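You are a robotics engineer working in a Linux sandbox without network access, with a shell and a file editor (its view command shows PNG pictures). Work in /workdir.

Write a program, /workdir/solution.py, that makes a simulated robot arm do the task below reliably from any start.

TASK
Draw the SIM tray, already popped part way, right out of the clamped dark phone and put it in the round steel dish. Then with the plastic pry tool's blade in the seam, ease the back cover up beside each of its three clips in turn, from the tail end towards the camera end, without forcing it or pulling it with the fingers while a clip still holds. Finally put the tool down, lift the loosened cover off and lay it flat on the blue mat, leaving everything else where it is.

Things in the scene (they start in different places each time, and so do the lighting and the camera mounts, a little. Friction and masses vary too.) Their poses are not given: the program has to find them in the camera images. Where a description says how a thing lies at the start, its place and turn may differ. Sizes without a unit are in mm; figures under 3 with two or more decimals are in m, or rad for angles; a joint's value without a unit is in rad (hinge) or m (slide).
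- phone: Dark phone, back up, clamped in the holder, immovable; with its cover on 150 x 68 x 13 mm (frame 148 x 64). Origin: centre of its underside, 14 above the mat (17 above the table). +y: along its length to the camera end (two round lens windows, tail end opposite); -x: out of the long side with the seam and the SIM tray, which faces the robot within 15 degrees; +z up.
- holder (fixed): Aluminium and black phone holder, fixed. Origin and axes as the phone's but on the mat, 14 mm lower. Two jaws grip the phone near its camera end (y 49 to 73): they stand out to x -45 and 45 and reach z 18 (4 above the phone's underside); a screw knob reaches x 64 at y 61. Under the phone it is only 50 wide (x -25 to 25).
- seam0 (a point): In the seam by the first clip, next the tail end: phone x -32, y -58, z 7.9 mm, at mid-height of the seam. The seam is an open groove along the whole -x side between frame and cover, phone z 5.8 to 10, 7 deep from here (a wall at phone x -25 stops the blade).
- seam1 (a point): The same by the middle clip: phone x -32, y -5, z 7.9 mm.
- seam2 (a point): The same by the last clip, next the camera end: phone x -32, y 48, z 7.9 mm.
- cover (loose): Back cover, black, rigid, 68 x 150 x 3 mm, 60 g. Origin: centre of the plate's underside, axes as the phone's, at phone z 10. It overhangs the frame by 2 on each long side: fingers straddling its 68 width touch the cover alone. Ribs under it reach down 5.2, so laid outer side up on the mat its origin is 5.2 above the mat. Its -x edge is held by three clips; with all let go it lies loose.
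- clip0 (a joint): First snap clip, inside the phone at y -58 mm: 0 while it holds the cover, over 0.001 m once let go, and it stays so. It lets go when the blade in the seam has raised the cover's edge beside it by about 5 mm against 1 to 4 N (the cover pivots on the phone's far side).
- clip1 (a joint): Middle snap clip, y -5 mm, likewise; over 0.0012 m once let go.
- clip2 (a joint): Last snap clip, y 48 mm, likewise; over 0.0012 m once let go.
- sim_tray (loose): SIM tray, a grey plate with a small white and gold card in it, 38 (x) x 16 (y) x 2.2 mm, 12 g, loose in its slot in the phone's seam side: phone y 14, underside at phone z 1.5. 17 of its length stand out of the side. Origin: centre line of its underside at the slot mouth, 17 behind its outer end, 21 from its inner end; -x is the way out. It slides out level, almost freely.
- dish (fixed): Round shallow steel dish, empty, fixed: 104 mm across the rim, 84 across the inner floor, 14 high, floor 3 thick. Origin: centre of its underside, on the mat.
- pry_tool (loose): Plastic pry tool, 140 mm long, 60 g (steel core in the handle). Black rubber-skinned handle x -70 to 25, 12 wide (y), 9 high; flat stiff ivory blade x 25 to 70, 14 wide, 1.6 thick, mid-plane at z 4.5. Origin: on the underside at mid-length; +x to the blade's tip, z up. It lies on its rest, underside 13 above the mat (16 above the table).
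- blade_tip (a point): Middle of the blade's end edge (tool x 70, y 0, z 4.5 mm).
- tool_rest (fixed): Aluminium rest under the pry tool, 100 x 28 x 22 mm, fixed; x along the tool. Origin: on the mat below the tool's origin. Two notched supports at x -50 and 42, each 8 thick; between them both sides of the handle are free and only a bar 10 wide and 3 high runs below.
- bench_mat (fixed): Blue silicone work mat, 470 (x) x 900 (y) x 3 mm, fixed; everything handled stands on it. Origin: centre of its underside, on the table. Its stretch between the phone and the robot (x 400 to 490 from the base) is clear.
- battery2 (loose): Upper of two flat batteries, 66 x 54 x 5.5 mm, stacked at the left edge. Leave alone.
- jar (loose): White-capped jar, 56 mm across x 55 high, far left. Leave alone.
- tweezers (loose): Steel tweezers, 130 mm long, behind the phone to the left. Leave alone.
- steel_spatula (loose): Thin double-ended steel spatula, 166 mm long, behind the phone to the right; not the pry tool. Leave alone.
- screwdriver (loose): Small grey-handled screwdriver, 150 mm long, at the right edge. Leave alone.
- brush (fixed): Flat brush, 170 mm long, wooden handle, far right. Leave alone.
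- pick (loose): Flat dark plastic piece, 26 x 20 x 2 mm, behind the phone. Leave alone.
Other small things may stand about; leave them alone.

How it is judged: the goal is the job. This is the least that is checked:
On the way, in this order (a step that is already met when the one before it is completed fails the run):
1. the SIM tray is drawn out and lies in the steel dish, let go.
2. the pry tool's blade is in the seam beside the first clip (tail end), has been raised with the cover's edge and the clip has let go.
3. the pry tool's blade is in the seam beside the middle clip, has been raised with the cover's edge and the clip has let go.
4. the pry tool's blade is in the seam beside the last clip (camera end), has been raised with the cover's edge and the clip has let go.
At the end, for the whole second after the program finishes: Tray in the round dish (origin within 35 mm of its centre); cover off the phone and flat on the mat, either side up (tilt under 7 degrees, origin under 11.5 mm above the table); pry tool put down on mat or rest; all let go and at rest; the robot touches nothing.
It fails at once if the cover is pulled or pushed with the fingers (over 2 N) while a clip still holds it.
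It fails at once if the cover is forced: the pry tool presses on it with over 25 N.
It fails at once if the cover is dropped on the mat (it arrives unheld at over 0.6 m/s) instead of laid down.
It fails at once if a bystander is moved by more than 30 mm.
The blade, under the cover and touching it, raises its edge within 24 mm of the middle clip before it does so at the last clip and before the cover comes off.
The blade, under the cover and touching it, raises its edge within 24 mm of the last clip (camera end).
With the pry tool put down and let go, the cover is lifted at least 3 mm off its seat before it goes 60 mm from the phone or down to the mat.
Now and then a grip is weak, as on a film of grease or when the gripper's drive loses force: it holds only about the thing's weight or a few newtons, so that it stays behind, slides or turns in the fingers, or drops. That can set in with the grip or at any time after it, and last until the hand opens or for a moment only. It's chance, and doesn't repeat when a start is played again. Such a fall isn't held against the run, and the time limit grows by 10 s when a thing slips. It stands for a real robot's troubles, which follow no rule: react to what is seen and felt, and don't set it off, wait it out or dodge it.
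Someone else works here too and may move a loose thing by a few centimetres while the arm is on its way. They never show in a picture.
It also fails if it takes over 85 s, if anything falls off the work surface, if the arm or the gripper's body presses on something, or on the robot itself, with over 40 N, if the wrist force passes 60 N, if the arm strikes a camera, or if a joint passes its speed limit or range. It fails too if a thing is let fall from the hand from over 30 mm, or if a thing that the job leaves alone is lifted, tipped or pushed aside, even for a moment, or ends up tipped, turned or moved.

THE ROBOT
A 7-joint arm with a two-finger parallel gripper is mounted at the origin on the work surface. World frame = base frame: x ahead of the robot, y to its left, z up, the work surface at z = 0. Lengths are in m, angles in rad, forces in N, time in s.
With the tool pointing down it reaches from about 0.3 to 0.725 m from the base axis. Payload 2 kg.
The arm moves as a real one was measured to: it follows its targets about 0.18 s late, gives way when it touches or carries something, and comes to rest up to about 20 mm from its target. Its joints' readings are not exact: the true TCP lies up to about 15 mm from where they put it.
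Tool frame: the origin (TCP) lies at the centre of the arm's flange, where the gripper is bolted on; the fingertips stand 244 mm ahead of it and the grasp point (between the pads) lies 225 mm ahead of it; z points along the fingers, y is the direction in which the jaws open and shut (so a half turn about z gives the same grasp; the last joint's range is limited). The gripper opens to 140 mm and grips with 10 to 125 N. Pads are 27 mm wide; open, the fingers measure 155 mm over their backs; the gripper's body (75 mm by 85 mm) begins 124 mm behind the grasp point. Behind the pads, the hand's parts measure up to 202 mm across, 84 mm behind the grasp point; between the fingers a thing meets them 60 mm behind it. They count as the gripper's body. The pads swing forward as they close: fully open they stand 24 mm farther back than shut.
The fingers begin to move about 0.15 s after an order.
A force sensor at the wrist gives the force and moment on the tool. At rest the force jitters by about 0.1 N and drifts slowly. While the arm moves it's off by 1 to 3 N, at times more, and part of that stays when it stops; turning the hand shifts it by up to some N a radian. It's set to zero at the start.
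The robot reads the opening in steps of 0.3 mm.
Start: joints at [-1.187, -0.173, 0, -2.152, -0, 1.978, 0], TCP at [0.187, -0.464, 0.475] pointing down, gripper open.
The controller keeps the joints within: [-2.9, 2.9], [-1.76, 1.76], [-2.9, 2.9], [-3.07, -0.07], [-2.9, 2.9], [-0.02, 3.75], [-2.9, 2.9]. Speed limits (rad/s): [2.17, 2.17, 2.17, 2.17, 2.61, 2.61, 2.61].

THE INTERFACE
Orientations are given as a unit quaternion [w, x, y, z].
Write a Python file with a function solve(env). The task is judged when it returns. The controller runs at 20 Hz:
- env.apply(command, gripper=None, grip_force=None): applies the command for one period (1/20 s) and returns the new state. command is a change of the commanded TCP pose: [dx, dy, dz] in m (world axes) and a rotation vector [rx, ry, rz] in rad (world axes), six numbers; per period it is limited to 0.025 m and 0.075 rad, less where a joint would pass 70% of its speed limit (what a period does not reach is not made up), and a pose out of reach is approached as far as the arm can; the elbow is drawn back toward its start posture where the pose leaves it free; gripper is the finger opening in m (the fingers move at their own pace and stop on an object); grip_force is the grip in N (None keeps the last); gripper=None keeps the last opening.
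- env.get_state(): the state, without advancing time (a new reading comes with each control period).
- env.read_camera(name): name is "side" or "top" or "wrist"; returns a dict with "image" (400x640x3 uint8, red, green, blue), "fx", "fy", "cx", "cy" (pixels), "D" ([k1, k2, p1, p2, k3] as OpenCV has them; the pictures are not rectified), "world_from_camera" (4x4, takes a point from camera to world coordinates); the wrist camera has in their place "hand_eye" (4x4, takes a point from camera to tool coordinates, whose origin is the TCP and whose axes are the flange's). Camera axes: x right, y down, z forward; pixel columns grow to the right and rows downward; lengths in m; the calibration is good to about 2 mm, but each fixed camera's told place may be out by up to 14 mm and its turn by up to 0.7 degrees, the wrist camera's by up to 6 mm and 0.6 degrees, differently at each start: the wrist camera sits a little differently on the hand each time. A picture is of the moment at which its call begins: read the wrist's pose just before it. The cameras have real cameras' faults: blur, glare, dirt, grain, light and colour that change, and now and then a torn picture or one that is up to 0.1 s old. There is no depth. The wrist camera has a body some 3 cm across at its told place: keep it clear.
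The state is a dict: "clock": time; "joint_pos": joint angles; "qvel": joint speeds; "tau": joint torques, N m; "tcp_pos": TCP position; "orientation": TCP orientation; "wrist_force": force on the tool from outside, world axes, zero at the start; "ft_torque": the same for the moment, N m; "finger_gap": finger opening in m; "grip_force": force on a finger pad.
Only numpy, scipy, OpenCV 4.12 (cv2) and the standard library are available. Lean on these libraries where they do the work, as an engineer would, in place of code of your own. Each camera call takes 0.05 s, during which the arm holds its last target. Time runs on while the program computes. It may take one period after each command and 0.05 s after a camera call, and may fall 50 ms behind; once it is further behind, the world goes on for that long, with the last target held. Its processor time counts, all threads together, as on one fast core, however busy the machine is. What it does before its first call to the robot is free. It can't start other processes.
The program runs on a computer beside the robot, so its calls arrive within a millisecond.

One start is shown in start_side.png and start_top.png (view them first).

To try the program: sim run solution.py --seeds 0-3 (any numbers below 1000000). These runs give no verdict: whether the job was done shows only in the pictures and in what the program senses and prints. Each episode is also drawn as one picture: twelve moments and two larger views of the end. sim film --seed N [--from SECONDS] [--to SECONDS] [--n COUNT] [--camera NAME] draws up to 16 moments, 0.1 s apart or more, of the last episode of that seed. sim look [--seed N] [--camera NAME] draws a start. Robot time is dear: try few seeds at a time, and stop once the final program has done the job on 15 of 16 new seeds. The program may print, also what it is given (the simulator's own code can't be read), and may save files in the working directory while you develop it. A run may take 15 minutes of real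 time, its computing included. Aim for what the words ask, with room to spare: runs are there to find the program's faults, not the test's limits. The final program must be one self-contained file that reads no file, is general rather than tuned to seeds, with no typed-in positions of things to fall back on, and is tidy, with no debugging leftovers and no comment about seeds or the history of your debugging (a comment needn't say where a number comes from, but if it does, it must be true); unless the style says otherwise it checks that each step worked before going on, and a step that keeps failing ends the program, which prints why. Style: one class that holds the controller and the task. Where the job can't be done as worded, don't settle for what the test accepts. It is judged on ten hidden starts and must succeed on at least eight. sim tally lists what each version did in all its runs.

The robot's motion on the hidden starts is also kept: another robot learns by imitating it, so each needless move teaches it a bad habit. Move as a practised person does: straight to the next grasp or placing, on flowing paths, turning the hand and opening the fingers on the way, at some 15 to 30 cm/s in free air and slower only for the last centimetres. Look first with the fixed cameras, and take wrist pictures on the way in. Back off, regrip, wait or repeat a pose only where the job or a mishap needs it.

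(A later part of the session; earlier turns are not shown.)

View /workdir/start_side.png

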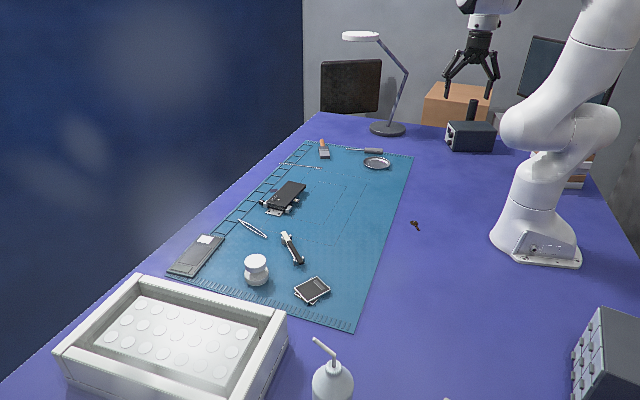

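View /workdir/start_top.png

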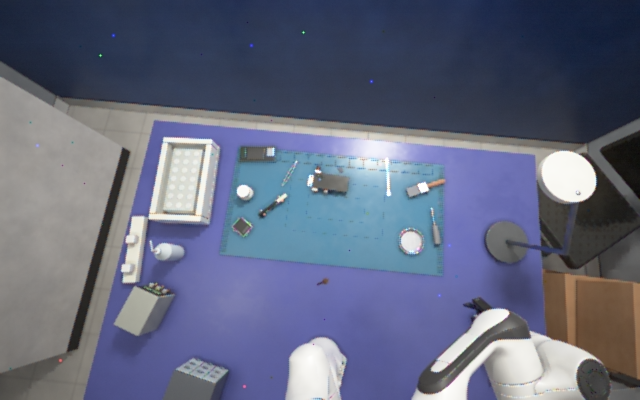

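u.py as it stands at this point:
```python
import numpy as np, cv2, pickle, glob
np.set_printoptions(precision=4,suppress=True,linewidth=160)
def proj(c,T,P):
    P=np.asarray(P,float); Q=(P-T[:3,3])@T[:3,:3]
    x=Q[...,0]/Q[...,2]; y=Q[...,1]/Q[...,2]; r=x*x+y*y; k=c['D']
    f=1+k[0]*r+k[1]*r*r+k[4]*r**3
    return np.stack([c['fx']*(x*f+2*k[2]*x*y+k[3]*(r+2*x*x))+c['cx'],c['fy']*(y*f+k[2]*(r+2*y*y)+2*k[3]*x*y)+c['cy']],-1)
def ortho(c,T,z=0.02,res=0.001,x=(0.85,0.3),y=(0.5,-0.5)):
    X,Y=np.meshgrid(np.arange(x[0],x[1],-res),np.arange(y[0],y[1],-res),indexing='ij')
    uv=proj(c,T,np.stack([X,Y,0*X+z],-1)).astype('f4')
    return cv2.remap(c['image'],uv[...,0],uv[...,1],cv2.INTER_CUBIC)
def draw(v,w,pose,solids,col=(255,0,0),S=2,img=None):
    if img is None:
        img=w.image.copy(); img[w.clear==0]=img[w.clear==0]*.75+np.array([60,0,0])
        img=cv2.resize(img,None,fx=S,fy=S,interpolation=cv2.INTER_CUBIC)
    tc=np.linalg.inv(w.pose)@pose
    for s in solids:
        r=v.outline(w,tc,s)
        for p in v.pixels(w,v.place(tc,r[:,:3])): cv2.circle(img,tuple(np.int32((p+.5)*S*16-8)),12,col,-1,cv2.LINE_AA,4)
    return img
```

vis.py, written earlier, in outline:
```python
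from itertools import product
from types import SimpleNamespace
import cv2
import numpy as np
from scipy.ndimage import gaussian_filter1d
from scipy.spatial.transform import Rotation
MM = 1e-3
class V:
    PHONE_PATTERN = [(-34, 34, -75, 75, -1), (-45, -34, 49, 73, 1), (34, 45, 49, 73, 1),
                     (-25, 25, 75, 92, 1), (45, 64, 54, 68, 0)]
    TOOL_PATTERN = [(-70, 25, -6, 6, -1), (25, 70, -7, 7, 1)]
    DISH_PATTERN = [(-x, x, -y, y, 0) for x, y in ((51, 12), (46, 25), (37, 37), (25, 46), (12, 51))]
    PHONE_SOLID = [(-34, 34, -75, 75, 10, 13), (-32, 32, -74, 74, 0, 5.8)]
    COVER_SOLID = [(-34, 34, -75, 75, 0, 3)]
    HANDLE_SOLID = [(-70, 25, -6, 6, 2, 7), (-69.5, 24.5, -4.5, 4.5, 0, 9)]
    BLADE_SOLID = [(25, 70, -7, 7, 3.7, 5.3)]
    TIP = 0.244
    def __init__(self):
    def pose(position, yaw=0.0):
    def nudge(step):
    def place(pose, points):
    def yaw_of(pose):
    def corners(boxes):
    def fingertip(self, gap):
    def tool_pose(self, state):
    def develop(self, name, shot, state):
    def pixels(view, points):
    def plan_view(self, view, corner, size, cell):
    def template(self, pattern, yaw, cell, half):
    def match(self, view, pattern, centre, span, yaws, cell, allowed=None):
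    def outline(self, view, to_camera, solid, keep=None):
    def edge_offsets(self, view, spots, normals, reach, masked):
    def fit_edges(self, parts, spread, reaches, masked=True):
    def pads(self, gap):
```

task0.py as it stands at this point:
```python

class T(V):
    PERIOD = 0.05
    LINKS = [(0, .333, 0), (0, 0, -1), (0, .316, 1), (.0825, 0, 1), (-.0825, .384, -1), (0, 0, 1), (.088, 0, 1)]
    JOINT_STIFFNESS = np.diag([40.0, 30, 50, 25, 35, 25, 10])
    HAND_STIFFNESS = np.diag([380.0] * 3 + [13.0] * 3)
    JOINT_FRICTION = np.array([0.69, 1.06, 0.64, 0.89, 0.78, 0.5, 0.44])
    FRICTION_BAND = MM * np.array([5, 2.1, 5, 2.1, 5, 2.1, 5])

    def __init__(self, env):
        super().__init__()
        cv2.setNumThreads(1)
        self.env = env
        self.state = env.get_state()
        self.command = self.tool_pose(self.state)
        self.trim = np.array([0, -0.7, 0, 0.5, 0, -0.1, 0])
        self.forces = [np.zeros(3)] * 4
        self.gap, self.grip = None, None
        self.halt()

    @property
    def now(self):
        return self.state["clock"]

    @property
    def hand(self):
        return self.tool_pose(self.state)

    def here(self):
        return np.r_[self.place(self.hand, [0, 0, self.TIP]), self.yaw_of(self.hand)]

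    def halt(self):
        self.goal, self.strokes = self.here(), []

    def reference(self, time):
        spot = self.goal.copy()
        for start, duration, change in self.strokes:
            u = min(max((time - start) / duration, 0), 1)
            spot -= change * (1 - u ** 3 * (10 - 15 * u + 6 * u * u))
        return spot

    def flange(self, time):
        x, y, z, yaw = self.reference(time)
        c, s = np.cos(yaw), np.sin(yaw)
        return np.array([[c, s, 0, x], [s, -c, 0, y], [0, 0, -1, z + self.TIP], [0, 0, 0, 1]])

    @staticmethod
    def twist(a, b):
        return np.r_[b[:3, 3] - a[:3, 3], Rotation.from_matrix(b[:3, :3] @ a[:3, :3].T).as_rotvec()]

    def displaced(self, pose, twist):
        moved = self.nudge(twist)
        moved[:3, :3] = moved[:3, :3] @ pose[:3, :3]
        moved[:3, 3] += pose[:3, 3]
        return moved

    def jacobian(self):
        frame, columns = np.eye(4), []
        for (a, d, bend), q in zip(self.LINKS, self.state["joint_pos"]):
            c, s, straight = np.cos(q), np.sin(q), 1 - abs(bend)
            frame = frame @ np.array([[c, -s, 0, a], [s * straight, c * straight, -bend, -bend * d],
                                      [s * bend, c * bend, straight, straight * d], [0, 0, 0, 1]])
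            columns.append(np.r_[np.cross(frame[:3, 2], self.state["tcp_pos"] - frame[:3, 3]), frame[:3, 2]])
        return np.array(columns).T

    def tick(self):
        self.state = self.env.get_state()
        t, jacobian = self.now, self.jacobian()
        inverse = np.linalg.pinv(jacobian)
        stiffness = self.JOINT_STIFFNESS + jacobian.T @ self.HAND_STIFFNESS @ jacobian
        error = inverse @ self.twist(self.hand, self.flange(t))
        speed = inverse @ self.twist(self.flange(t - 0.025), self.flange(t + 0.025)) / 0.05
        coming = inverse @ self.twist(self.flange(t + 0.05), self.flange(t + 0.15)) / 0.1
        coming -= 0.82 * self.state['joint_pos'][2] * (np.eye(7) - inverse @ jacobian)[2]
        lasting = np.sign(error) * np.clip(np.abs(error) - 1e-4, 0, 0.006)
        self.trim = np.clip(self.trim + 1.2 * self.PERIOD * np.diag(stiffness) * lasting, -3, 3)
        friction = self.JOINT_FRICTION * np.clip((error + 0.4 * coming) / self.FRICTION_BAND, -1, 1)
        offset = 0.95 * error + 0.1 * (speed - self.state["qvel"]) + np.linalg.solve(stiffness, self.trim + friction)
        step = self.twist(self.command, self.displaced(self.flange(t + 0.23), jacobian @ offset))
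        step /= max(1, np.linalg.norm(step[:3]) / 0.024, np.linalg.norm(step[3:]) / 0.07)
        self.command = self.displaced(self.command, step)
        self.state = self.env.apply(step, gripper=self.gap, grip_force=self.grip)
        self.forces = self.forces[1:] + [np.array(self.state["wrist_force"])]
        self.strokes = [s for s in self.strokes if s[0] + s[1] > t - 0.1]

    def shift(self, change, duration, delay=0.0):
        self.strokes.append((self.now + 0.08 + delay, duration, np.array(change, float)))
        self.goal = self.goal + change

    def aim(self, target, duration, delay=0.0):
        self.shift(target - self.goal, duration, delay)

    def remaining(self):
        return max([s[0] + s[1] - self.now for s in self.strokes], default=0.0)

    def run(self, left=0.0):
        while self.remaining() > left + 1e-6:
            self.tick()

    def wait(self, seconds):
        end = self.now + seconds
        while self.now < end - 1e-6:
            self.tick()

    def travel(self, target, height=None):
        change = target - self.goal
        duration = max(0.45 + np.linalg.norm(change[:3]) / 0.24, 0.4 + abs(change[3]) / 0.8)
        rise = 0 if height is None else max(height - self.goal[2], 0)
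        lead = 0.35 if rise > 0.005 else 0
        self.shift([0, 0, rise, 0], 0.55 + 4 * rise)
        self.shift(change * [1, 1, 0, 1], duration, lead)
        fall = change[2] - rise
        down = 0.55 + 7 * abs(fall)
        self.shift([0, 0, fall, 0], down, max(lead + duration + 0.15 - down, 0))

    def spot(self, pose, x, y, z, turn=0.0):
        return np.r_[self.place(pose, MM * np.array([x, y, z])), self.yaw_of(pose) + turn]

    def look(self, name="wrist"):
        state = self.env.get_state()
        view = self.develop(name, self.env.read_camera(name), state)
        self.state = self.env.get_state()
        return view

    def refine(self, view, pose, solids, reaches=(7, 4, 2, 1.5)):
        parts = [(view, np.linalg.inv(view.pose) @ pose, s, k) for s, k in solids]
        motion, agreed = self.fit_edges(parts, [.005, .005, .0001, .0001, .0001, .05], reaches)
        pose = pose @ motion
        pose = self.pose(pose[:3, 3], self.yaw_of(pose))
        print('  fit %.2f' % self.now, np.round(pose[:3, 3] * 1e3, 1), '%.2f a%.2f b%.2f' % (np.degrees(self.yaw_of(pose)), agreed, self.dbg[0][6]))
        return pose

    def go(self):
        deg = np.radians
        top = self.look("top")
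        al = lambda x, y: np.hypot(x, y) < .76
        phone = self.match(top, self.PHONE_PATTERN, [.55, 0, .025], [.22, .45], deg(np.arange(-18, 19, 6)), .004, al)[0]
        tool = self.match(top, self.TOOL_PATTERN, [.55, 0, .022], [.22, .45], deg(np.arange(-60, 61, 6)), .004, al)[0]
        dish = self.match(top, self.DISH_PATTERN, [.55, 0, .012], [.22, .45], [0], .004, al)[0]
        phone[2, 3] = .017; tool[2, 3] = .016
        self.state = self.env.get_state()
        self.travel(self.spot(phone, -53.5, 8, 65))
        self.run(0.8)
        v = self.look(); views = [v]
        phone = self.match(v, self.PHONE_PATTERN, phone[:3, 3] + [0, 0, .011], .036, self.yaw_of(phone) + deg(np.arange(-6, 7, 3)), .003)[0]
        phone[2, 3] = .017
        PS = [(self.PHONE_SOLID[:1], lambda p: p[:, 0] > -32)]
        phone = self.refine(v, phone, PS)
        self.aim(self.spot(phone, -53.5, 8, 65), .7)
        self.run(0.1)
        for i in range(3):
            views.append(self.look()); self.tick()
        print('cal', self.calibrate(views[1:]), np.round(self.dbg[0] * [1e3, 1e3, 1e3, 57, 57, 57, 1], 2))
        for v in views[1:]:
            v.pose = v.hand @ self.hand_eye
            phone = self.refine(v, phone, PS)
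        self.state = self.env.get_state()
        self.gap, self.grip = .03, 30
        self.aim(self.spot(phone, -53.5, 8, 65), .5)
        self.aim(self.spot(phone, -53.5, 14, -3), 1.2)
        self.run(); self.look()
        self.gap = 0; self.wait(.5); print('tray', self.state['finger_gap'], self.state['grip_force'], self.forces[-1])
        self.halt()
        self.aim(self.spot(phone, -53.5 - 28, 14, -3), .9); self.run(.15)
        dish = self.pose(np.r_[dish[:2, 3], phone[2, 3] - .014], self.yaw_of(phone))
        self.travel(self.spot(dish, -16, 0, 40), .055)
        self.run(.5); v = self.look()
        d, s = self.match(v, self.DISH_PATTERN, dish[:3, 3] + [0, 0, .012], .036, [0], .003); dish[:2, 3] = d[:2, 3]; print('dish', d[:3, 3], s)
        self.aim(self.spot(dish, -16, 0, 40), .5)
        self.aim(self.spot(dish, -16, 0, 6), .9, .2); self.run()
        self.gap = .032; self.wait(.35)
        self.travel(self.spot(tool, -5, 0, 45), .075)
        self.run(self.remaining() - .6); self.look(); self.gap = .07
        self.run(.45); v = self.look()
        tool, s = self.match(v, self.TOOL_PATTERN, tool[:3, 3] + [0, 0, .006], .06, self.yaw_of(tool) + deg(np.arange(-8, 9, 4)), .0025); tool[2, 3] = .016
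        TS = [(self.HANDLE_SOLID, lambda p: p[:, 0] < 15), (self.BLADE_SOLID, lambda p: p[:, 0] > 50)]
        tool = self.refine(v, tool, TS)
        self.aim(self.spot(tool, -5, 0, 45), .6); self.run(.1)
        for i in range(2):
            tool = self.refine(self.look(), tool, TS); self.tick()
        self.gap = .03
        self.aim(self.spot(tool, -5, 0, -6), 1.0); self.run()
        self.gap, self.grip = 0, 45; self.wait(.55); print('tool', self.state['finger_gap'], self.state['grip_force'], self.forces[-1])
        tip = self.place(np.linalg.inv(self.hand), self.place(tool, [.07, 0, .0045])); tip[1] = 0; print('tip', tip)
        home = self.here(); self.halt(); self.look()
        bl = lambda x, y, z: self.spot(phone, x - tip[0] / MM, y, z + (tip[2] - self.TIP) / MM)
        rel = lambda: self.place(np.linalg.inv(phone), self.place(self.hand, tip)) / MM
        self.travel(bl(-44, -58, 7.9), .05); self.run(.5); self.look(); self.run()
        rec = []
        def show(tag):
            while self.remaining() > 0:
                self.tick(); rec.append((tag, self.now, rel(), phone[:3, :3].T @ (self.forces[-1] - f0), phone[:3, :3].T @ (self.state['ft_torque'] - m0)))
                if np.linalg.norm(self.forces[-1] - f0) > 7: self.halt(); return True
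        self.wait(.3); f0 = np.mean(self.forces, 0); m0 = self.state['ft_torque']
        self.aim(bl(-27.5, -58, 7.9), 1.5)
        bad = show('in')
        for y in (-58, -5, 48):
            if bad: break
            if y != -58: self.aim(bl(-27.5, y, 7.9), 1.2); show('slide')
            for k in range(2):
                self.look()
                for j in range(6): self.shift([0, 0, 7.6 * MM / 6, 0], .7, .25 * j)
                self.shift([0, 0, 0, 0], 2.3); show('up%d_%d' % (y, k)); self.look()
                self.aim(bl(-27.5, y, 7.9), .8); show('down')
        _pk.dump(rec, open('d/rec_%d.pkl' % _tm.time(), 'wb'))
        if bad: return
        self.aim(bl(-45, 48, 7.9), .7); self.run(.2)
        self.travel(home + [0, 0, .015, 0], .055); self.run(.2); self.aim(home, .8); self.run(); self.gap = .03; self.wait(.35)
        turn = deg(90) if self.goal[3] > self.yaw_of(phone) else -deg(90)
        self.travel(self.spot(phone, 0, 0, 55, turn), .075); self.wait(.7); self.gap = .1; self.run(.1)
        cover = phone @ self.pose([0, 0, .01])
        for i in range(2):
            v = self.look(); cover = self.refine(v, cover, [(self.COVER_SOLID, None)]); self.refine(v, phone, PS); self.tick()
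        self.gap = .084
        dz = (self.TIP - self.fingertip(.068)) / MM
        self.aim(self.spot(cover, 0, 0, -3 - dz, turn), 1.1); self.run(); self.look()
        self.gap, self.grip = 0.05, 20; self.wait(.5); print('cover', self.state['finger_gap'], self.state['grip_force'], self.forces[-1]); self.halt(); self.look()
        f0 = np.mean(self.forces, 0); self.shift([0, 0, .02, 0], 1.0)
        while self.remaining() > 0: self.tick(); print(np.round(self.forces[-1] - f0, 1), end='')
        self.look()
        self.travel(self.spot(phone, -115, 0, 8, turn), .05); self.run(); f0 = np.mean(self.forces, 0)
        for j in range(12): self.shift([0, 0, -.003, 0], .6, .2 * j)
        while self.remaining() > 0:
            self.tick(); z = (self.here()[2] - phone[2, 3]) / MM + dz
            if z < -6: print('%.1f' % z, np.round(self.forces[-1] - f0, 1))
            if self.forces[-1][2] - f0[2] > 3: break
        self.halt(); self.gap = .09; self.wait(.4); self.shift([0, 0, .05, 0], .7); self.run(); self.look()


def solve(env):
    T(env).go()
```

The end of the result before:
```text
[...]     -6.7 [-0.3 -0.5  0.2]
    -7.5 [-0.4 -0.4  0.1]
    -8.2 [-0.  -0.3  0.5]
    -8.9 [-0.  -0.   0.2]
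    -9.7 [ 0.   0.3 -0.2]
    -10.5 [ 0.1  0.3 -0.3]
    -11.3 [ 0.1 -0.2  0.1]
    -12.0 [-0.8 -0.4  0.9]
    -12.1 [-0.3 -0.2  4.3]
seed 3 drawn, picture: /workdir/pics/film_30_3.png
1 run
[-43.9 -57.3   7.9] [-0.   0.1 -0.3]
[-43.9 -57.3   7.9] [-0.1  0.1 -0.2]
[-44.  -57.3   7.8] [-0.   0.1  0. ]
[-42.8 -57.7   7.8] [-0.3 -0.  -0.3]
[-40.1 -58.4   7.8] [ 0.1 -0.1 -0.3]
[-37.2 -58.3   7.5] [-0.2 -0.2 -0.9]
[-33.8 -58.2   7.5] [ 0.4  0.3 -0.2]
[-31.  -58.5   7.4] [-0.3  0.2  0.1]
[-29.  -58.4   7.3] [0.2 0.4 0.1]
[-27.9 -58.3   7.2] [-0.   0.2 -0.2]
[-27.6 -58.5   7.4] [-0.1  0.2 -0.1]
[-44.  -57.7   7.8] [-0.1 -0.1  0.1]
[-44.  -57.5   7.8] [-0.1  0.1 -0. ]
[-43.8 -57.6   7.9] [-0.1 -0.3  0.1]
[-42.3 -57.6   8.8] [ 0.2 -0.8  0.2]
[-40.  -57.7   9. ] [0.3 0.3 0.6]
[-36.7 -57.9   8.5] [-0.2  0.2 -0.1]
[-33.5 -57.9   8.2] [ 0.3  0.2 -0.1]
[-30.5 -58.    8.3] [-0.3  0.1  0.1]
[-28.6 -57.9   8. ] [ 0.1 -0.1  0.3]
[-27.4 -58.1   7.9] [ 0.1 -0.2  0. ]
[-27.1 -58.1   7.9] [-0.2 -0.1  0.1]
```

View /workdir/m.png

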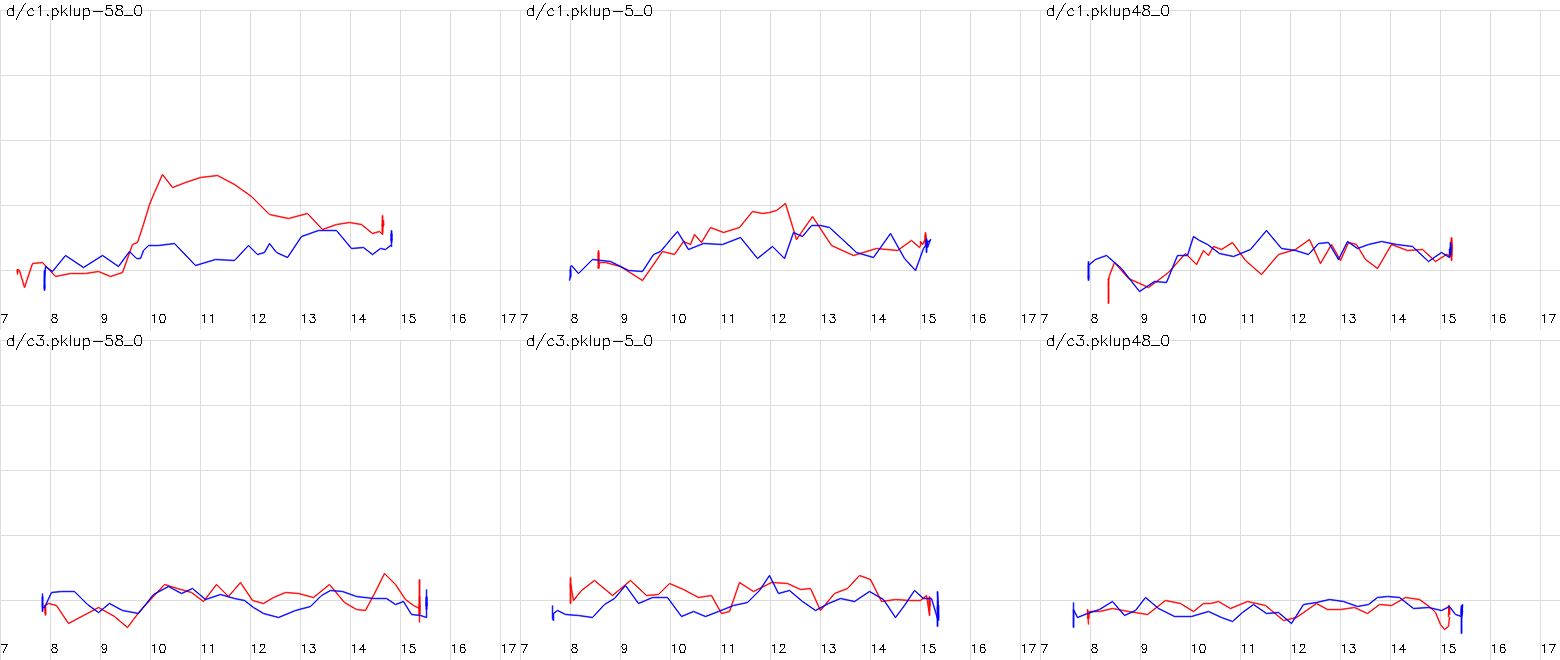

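```bash
cd /workdir; python3 -c "
from u import *
log,pics=pickle.load(open('d/r3.pkl','rb'))
last=None
for s,c,g in log:
  k=(g,round(s['finger_gap']*1e3),round(s['grip_force']/3))
  if (k!=last and s['finger_gap']<.02) or np.linalg.norm(s['wrist_force'])>6: print('%.2f'%s['clock'],g,s['finger_gap'],round(s['grip_force'],1),np.round(s['wrist_force'],1))
  last=k
ims=[]
for f in (1,3):
  log,pics=pickle.load(open('d/r%d.pkl'%f,'rb'))
  P=[p for p in pics if p[0]=='wrist'];print([round(p[1]['clock'],2) for p in P])
  ims+=[cv2.resize(P[i][2]['image'][90:400,150:450],None,fx=1.3,fy=1.3,interpolation=cv2.INTER_CUBIC) for i in [10,12,13,17,21,26,28,29]]
cv2.imwrite('m.png',np.vstack([np.hstack(ims[i:i+4]) for i in range(0,16,4)])[...,::-1])"
```

View /workdir/m.png

View /workdir/pics/film_18_1.png

```text
5.37 0 0.012834 29.1 [0.  0.2 0.4]
5.57 0 0.012555 28.5 [-0.3  0.8  0.3]
5.62 0 0.014508 11.0 [-0.5  0.3  0. ]
5.67 0 0.015624 2.7 [-0.3  0.7  0. ]
6.37 0 0.012276 31.9 [-0.7  0.6 -0.6]
6.42 0 0.012276 29.7 [-0.3  0.2 -0.6]
9.77 0.032 0.012276 29.7 [-0.2 -0.1 -0. ]
14.97 0 0.009207 46.6 [-1.7 -0.5  1.7]
15.02 0 0.009207 44.4 [-0.3 -0.2 -0.5]
15.22 0 0.010602 20.1 [-0.3 -0.1  0.4]
15.27 0 0.011439 10.4 [-0.1 -0.2  0.1]
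15.72 0 0.011439 5.8 [ 0.6 -0.1 -1.5]
15.77 0 0.0016740000000000001 0.0 [-0.1 -0.  -1.5]
15.82 0 0.0 0.0 [-1.1  0.2 -1.1]
44.57 0 0.0 2.9 [-1.8 -0.4  5.3]
44.72 0 0.0 5.0 [-3.2 -0.4  9.9]
44.77 0 0.0 6.1 [-3.8 -0.7 12.1]
44.82 0 0.0 7.5 [-4.6 -0.8 14.8]
44.87 0 0.0 8.8 [-5.4 -1.4 17.4]
44.92 0 0.0 9.7 [-6.  -1.6 19.3]
44.97 0 0.0 10.4 [-6.6 -1.8 20.6]
45.02 0 0.0 11.0 [-6.9 -1.7 21.9]
45.07 0 0.0 11.4 [-7.  -1.9 22.6]
45.12 0 0.0 11.5 [-7.1 -1.9 22.9]
45.17 0 0.0 11.7 [-7.1 -1.9 23.1]
45.22 0 0.0 11.7 [-7.2 -2.  23.2]
45.27 0.03 0.0 11.7 [-7.1 -1.9 23.2]
45.32 0.03 0.0 11.7 [-7.1 -1.9 23.3]
45.37 0.03 0.0 11.8 [-7.2 -1.8 23.5]
45.42 0.03 0.009765 7.7 [-4.6  4.9 16.7]
45.47 0.03 0.02232 5.4 [-2.2  4.9 14.4]
45.52 0.03 0.029574 11.0 [-4.   3.1 21.4]
45.57 0.03 0.029853 10.0 [-4.1  3.6 20.6]
45.62 0.03 0.029853 10.5 [-8.1  7.  23.1]
45.67 0.03 0.029853 10.1 [-7.2  6.1 22.5]
45.72 0.03 0.029853 8.7 [-4.7  5.  19.5]
45.77 0.03 0.029853 6.3 [-2.9  5.2 14.3]
45.82 0.03 0.029853 3.8 [-1.4  4.9  9.6]
[3.03, 3.78, 3.88, 3.98, 5.38, 8.08, 10.28, 11.88, 12.53, 12.63, 14.38, 15.78, 18.18, 20.63, 21.58, 24.03, 26.28, 28.73, 29.68, 32.13, 34.38, 36.83, 37.78, 40.23, 47.78, 47.88, 49.18, 49.73, 50.88, 55.58]
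[2.72, 3.47, 3.57, 3.67, 5.07, 8.47, 10.67, 12.77, 13.42, 13.52, 15.27, 16.87, 19.27, 21.72, 22.67, 25.12, 27.37, 29.82, 30.77, 33.22, 35.47, 37.92, 38.87, 41.32, 48.27, 48.37, 49.67, 50.22, 51.37, 56.12]
```

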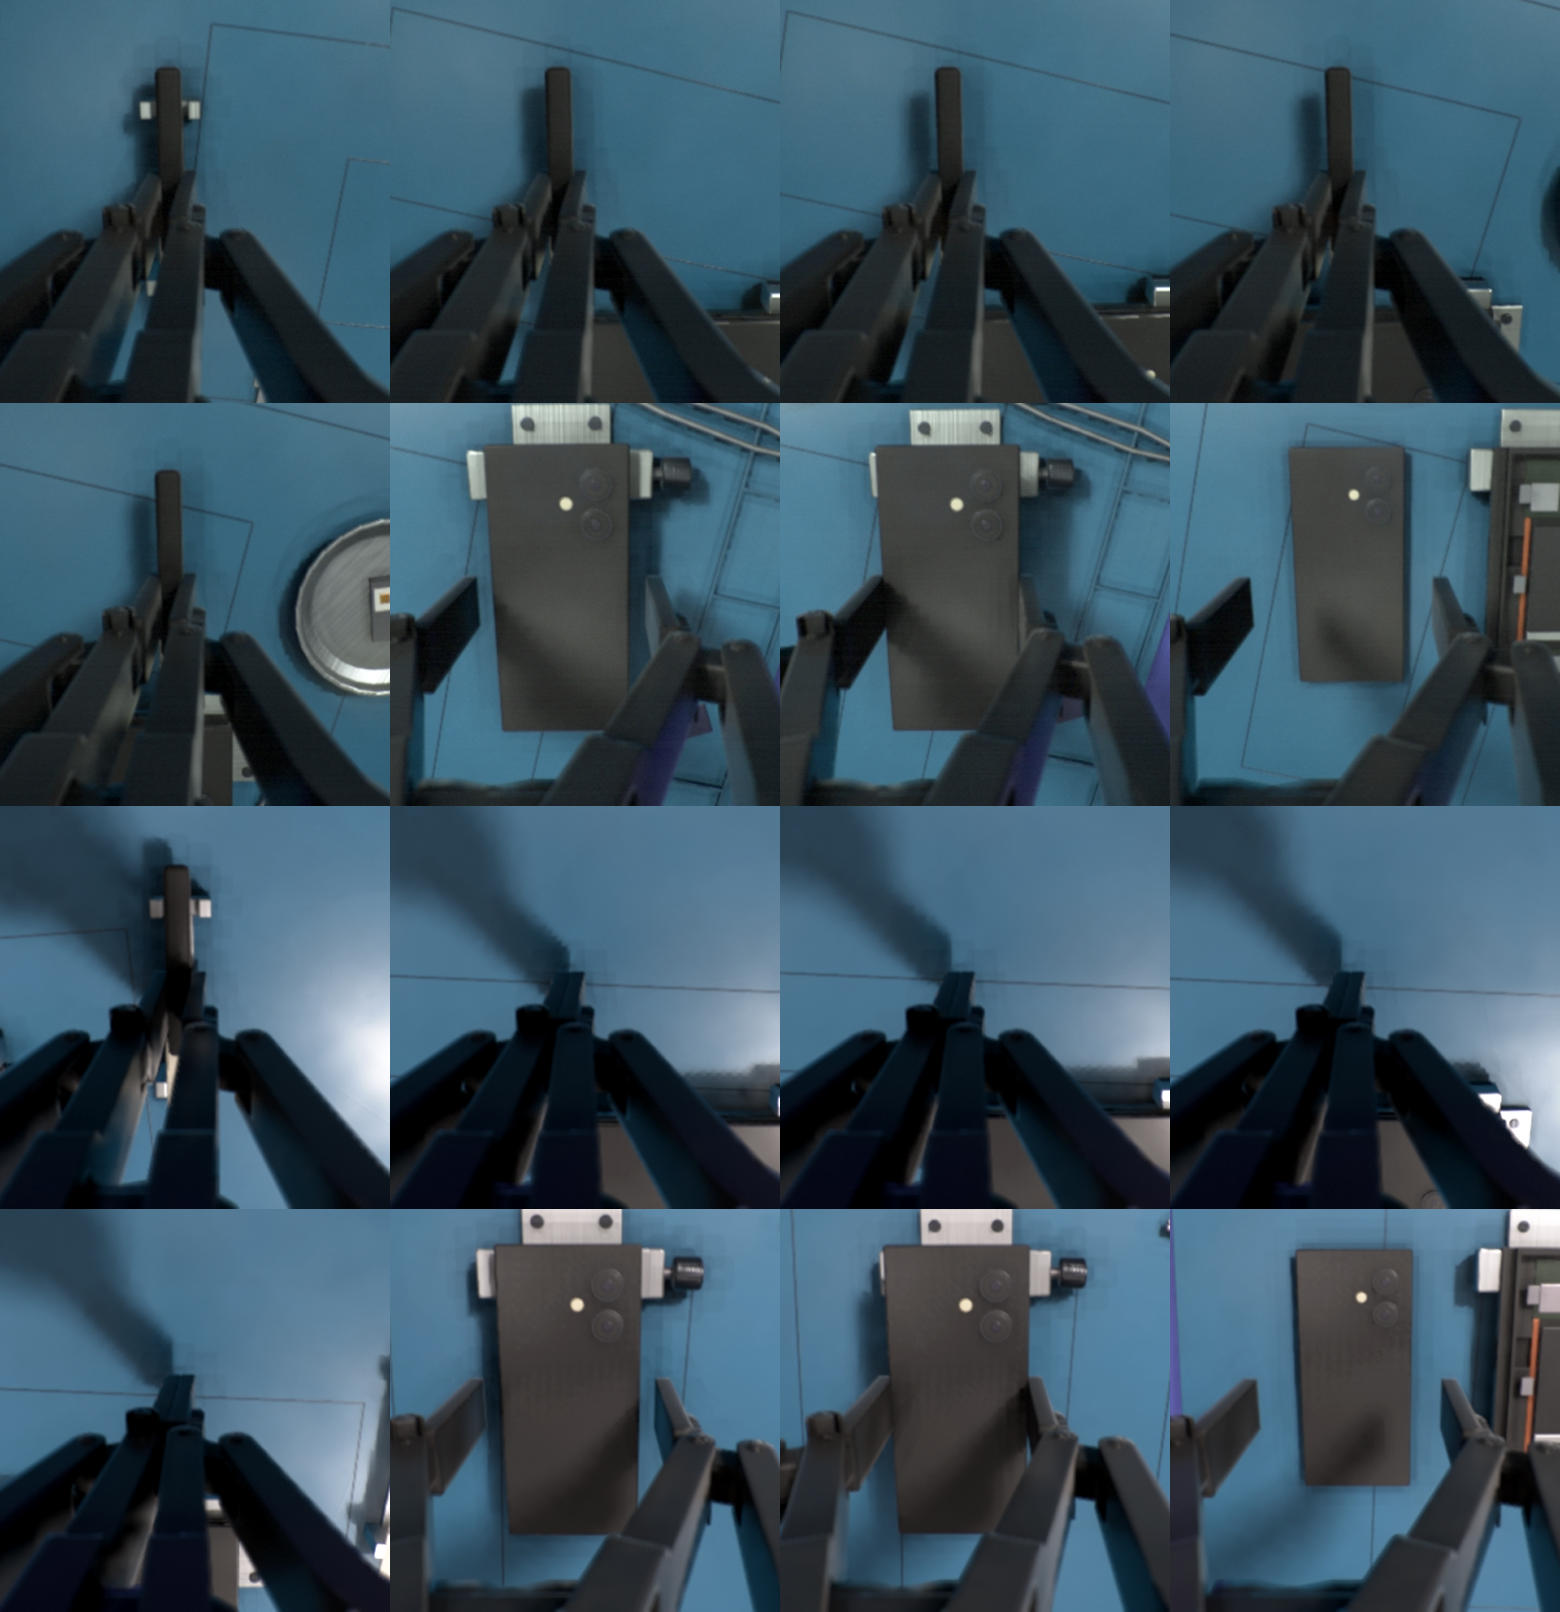

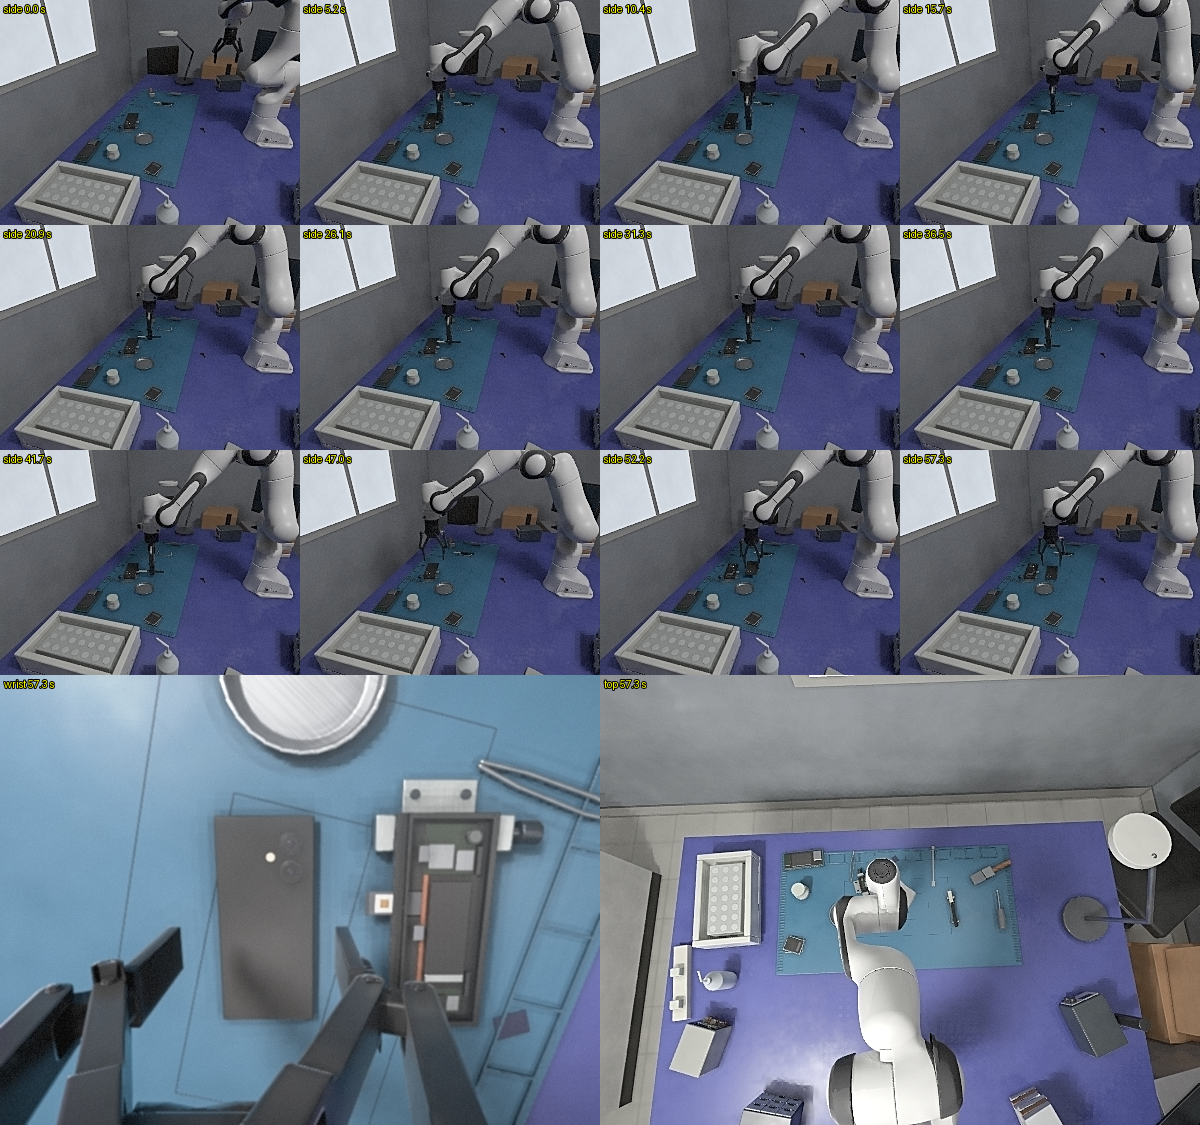

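```bash
cd /workdir; python3 - <<'E'
s=open('task0.py').read()
a=s.index("        self.gap, self.grip = .03, 30");b=s.index("        self.travel(self.spot(tool, -5, 0, 45)")
s=s[:a]+s[b:]
s=s.replace("for k in range(2):\n                self.look()","for k in range(1):\n                self.look()")
s=s.replace("for j in range(6): self.shift([0, 0, 7.6 * MM / 6, 0], .7, .25 * j)\n                self.shift([0, 0, 0, 0], 2.3)","for j in range(12): self.shift([0, 0, LIFT * MM / 12, 0], .7, .25 * j)\n                self.shift([0, 0, 0, 0], 3.7)")
s=s.replace("for y in (-58, -5, 48):","for y in YS:")
a=s.index("        f0 = np.mean(self.forces, 0); self.shift([0, 0, .02, 0], 1.0)");b=s.index("def solve")
s=s[:a]+'''        self.wait(.4); f0 = np.mean(self.forces, 0); z0 = self.here()[2]; out = []
        for j in range(16): self.shift([0, 0, .5 * MM, 0], .7, .25 * j)
        while self.remaining() > 0: self.tick(); out.append([(self.here()[2] - z0) / MM, self.forces[-1][2] - f0[2]])
        print('pull', np.round(np.array(out[:88]).reshape(-1, 4, 2).mean(1).T, 1))
        self.travel(self.spot(phone, -115, 0, -8, turn), .05); self.run(); self.gap = .14; self.wait(.4)
        self.travel(self.spot(phone, -15, 0, 20, turn), .05); self.run(); self.wait(.3); self.look()


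'''+s[b:]
s=s.replace("        _pk.dump(rec","""        for t in sorted({r[0] for r in rec if r[0][:2] == 'up'}):
            o = np.array([[r[2][2], r[3][2]] for r in rec if r[0] == t]); print(t, np.round(o[:72].reshape(-1, 4, 2).mean(1).T, 1))
        _pk.dump(rec""")
open('task2.py','w').write(s)
E
for cfg in "YS=(-58,-5,48);LIFT=7.6" "YS=(-58,);LIFT=0.1"; do (cat vis.py; echo $cfg; cat task2.py wrap.py) > dev.py; sim run dev.py --seeds 1 | grep -v fit; mv d/run_* d/x1.pkl; rm d/rec_*; done;  python3 -c "
from u import *
log,pics=pickle.load(open('d/x1.pkl','rb'))
cv2.imwrite('m.png',cv2.resize(pics[-1][2]['image'][40:380,180:440],None,fx=4,fy=4,interpolation=cv2.INTER_CUBIC)[...,::-1]*1.8)" 2>/dev/null
```

View /workdir/m.png

```text
seed 1: ran (47.37 s, 0.12 s of it while the program computed)
  peaks (forces smoothed over 0.04 s; joint_speed as a share of its limit): {'wrist_N': 4.1, 'joint_speed': 0.62}
  printed:
    cal 0.9204545454545454 [ 1.63  3.53  1.28 -0.28  0.06 -0.17  1.02]
    tool 0.009207 44.25870180130005 [1.135  0.6935 1.2594]
    tip [0.0744 0.     0.2341]
    up-58_0 [[ 7.3  7.5  8.   8.7  9.1  9.6  9.7 10.1 10.3 10.8 11.5 12.3 13.1 13.3 14.1 14.5 14.5 14.5]
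     [ 0.1  0.   0.2  0.5  0.6  0.  -0.1 -0.5 -0.8 -1.  -1.1 -0.8 -0.4 -0.7 -0.4 -0.3 -0.3 -0.4]]
    up-5_0 [[ 8.5  8.5  8.5  8.6  9.6  9.8 10.  10.9 11.  11.4 12.  12.5 13.1 13.5 14.1 14.9 15.  15. ]
     [ 0.2  0.3  0.3  0.3  0.  -0.1 -0.3 -0.3 -0.4 -0.6 -0.7 -0.5 -0.5 -0.4 -0.2 -0.3 -0.3 -0.2]]
    up48_0 [[ 8.5  8.5  8.5  9.2  9.8  9.8 10.5 11.  11.1 12.  12.1 12.6 13.3 13.4 14.3 14.9 14.9 14.9]
     [ 0.2  0.2  0.1  0.1 -0.1 -0.1  0.  -0.2 -0.4 -0.2 -0.2 -0.4 -0.4 -0.4  0.  -0.2 -0.3 -0.3]]
    cover 0.066681 20.7664954662323 [-0.001  -0.0713  1.0315]
    pull [[ 0.   0.   0.1  0.2  0.7  0.9  1.4  2.   2.   2.5  2.9  3.2  4.3  5.   5.   4.9  5.7  5.9  6.3  6.9  7.1  7.1]
     [-0.1 -0.7 -1.5 -2.1 -2.2 -2.2 -2.2 -2.2 -2.2 -2.5 -2.3 -2.6 -2.  -2.2 -2.3 -2.2 -2.  -2.2 -1.8 -2.2 -2.  -2.1]]
seed 1 drawn, picture: /workdir/pics/film_31_1.png
1 run
seed 1: ran (35.23 s, 0.12 s of it while the program computed)
  peaks (forces smoothed over 0.04 s; joint_speed as a share of its limit): {'wrist_N': 3.86, 'joint_speed': 0.62}
  printed:
    cal 0.9204545454545454 [ 1.6   3.44  1.28 -0.29  0.07 -0.15  1.01]
    tool 0.009207 44.33582733822277 [1.1443 0.7318 1.4147]
    tip [0.0744 0.     0.2341]
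    up-58_0 [[ 7.4  7.3  7.3  7.3  7.5  7.4  7.4  7.5  7.6  7.6  7.6  7.7  7.7  7.7  7.8  7.8  7.8  7.9]
     [ 0.1 -0.   0.1  0.2  0.5  0.2  0.2  0.2  0.1  0.1 -0.   0.   0.2  0.   0.   0.1  0.1  0. ]]
    cover 0.066681 20.788831114768982 [ 0.1895 -0.1386  1.0621]
    pull [[ 0.   0.   0.1  0.2  0.8  1.   1.3  1.3  1.4  1.9  3.1  4.1  4.1  4.2  4.6  5.3  5.4  6.   6.5  6.6  7.3  7.6]
     [-0.2 -0.7 -1.6 -2.1 -2.3 -2.1 -2.6 -3.1 -3.5 -3.4 -2.2 -2.  -2.1 -2.2 -2.1 -2.2 -2.2 -2.2 -2.2 -2.2 -2.1 -2.1]]
seed 1 drawn, picture: /workdir/pics/film_32_1.png
1 run
```

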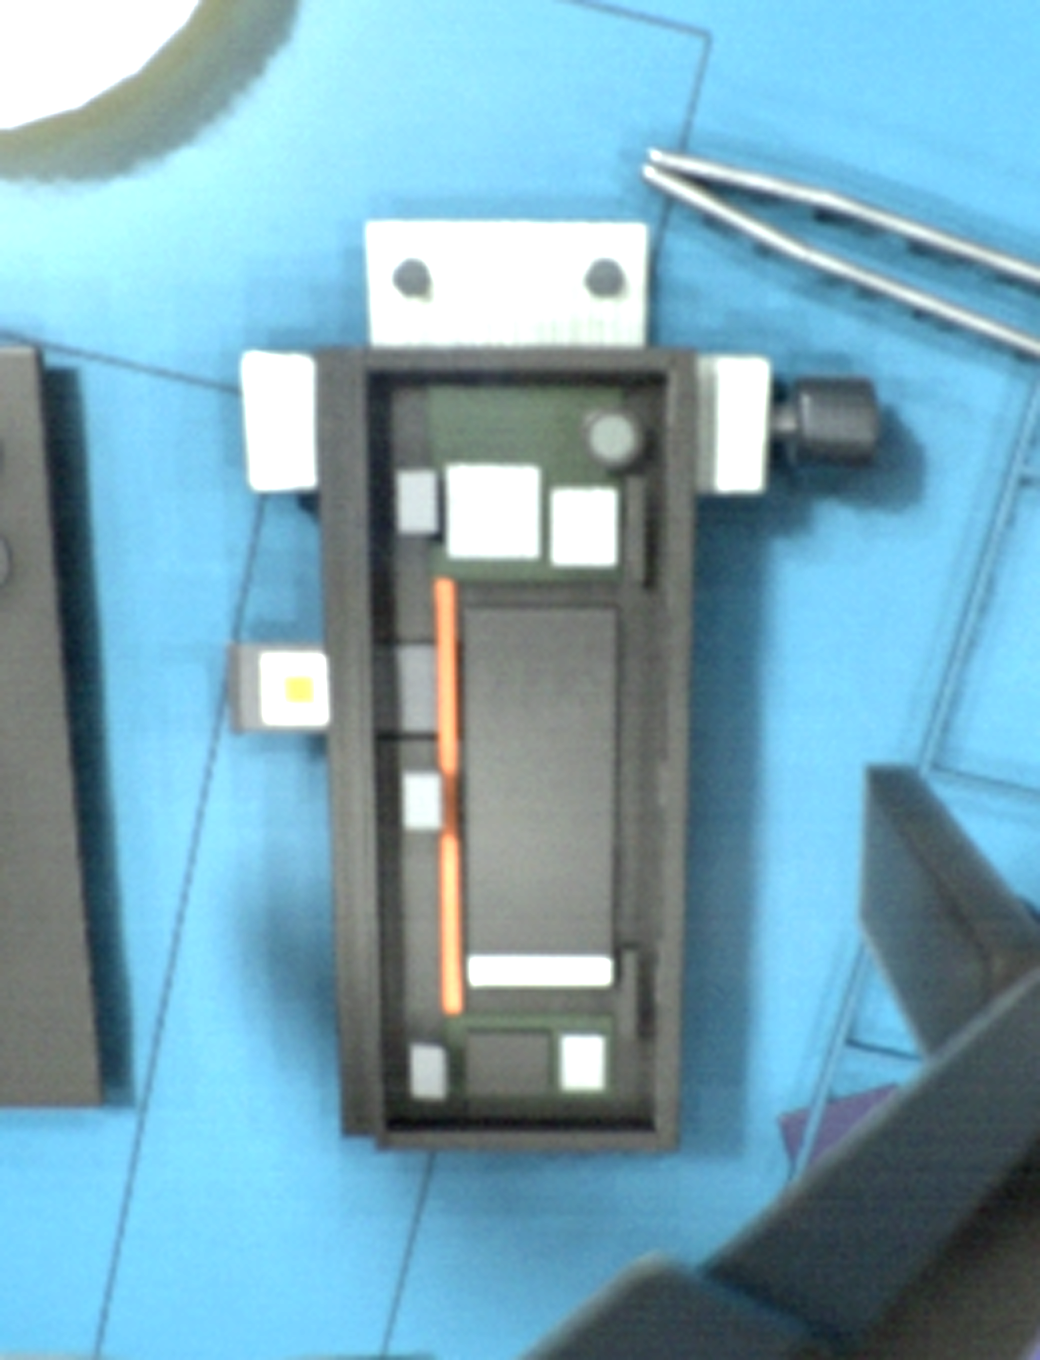

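```bash
cd /workdir; cat > t5.py <<'E'
from u import *
from vis import *
log,pics=pickle.load(open('d/r1.pkl','rb'));v=V();P=[p for p in pics if p[0]=='wrist']
v.calibrate([v.develop('wrist',p[2],p[1]) for p in P[1:4]]);ims=[]
for i,p,y in [(2,[683.1,58.1,17],13.42),(3,[680.5,57.4,17],13.95)]:
    w=v.develop('wrist',P[i][2],P[i][1]);w.image=np.uint8(np.clip(w.image*1.6,0,255));im=draw(v,w,v.pose(np.array(p)*1e-3,np.radians(y)),[v.PHONE_SOLID[:1]],S=6);ims.append(im[1250:1950,950:2450])
cv2.imwrite('m.png',np.vstack(ims)[...,::-1])
# flash position on the cover
deg=np.radians
for f,p,y in [(2,[569,65.6,16],-11.7),(3,[566,49.9,16],2.93),(4,[550.4,39.6,16.3],-11.7),(6,[479.6,-45,15.7],-3.3),(8,[622.2,99.5,16],8.9),(11,[462.7,-77.3,16.2],-13.55),(12,[620.9,41.2,17],-8.8)]:
    log,pics=pickle.load(open('d/h%d.pkl'%f,'rb'));v=V();dv=lambda i:v.develop('wrist',pics[i][2],pics[i][1]);v.calibrate([dv(2),dv(3)]);w=dv(3)
    T=np.linalg.inv(w.pose)@v.pose(np.array(p)*1e-3,deg(y));X,Y=np.meshgrid(np.arange(-8,20,.25),np.arange(38,62,.25))
    uv=v.pixels(w,v.place(T,np.c_[X.ravel(),Y.ravel(),0*X.ravel()+13]*1e-3)).reshape(*X.shape,2).astype('f4');g=cv2.remap(w.image,uv,None,1).mean(2);m=g>(g.max()+np.median(g))/2
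    print(X[m].mean(),Y[m].mean(),np.sqrt(m.sum()/16/np.pi))
E
python3 t5.py
```

View /workdir/m.png

```text
4.968680089485459 47.49944071588367 2.98207686776509
5.159930715935335 47.53406466512702 2.9350061831023178
4.8575327510917035 47.10043668122271 3.018546089098361
4.85913140311804 47.35133630289533 2.9887407349973714
4.575221238938053 47.12444690265487 2.998708769569344
5.192777777777778 46.943333333333335 2.9920671030107453
5.170786516853933 46.997752808988764 2.9753980758020733
```

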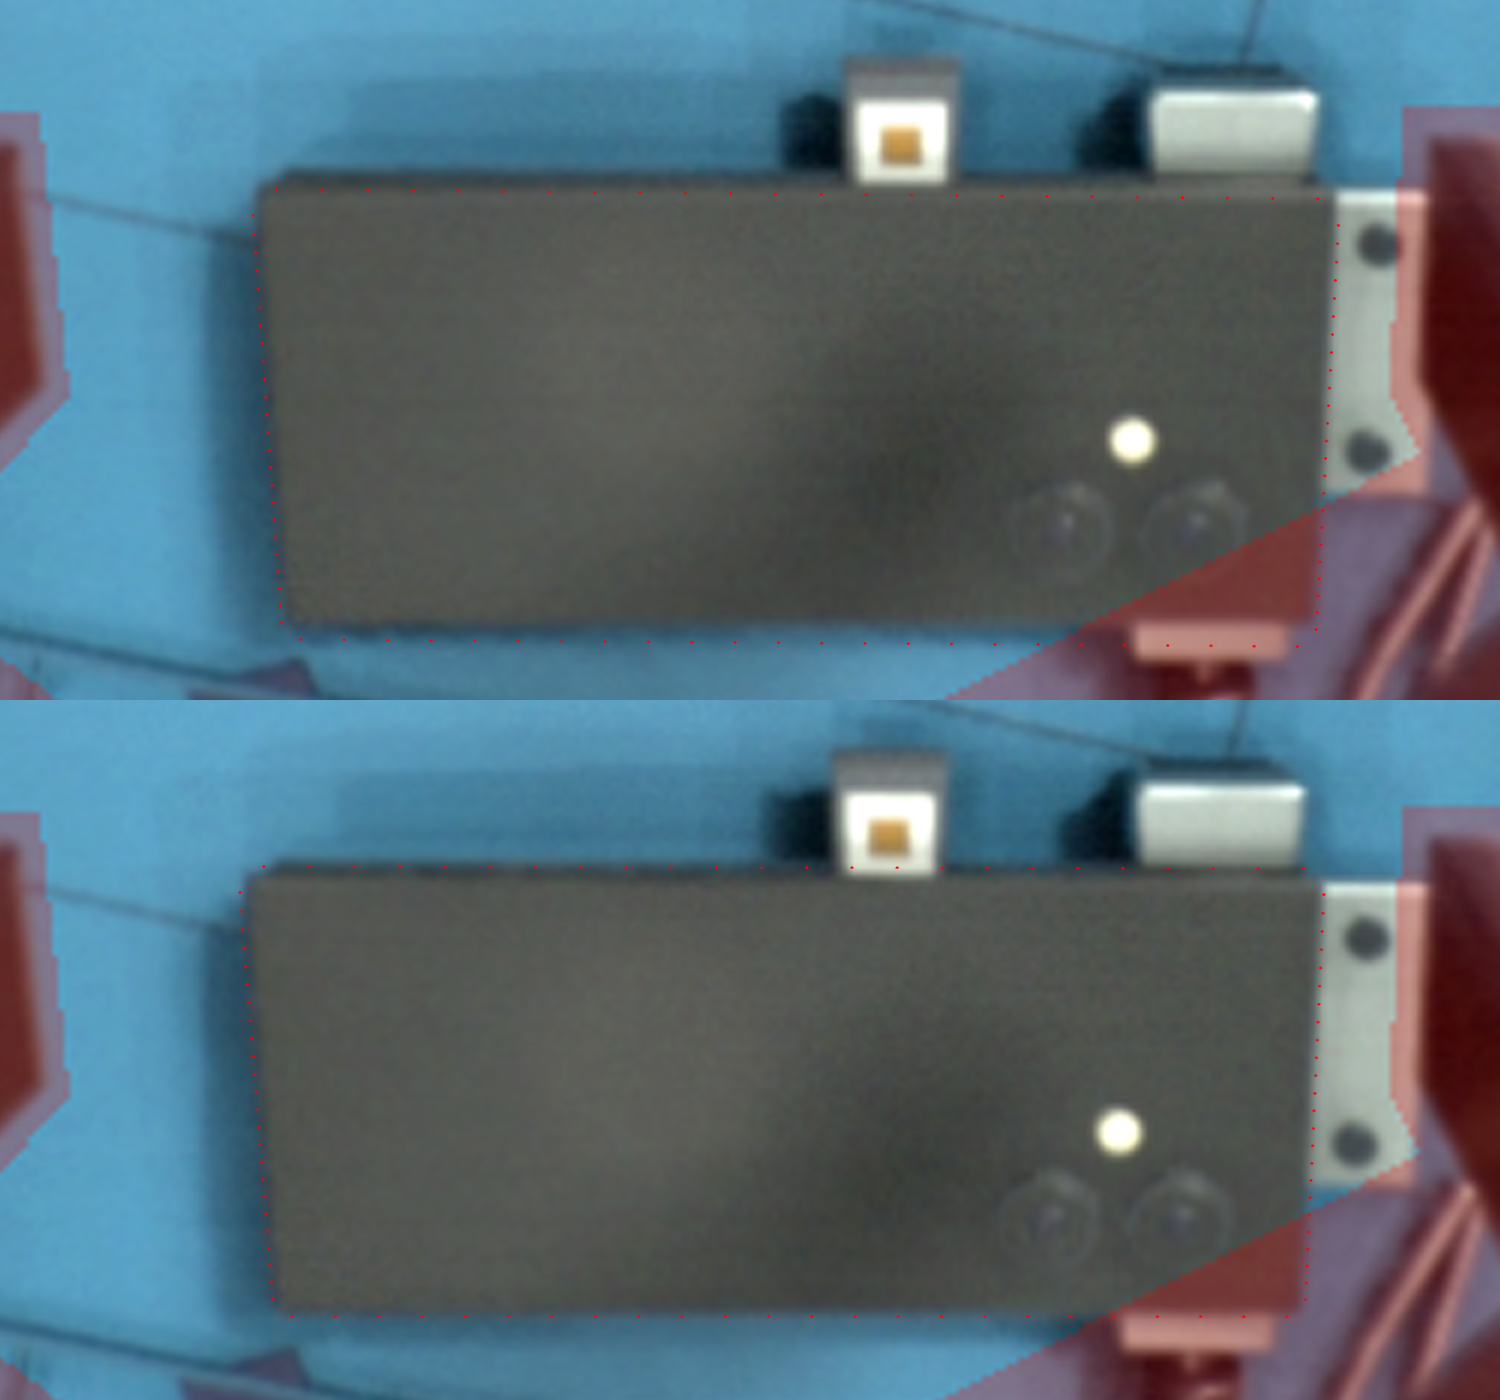

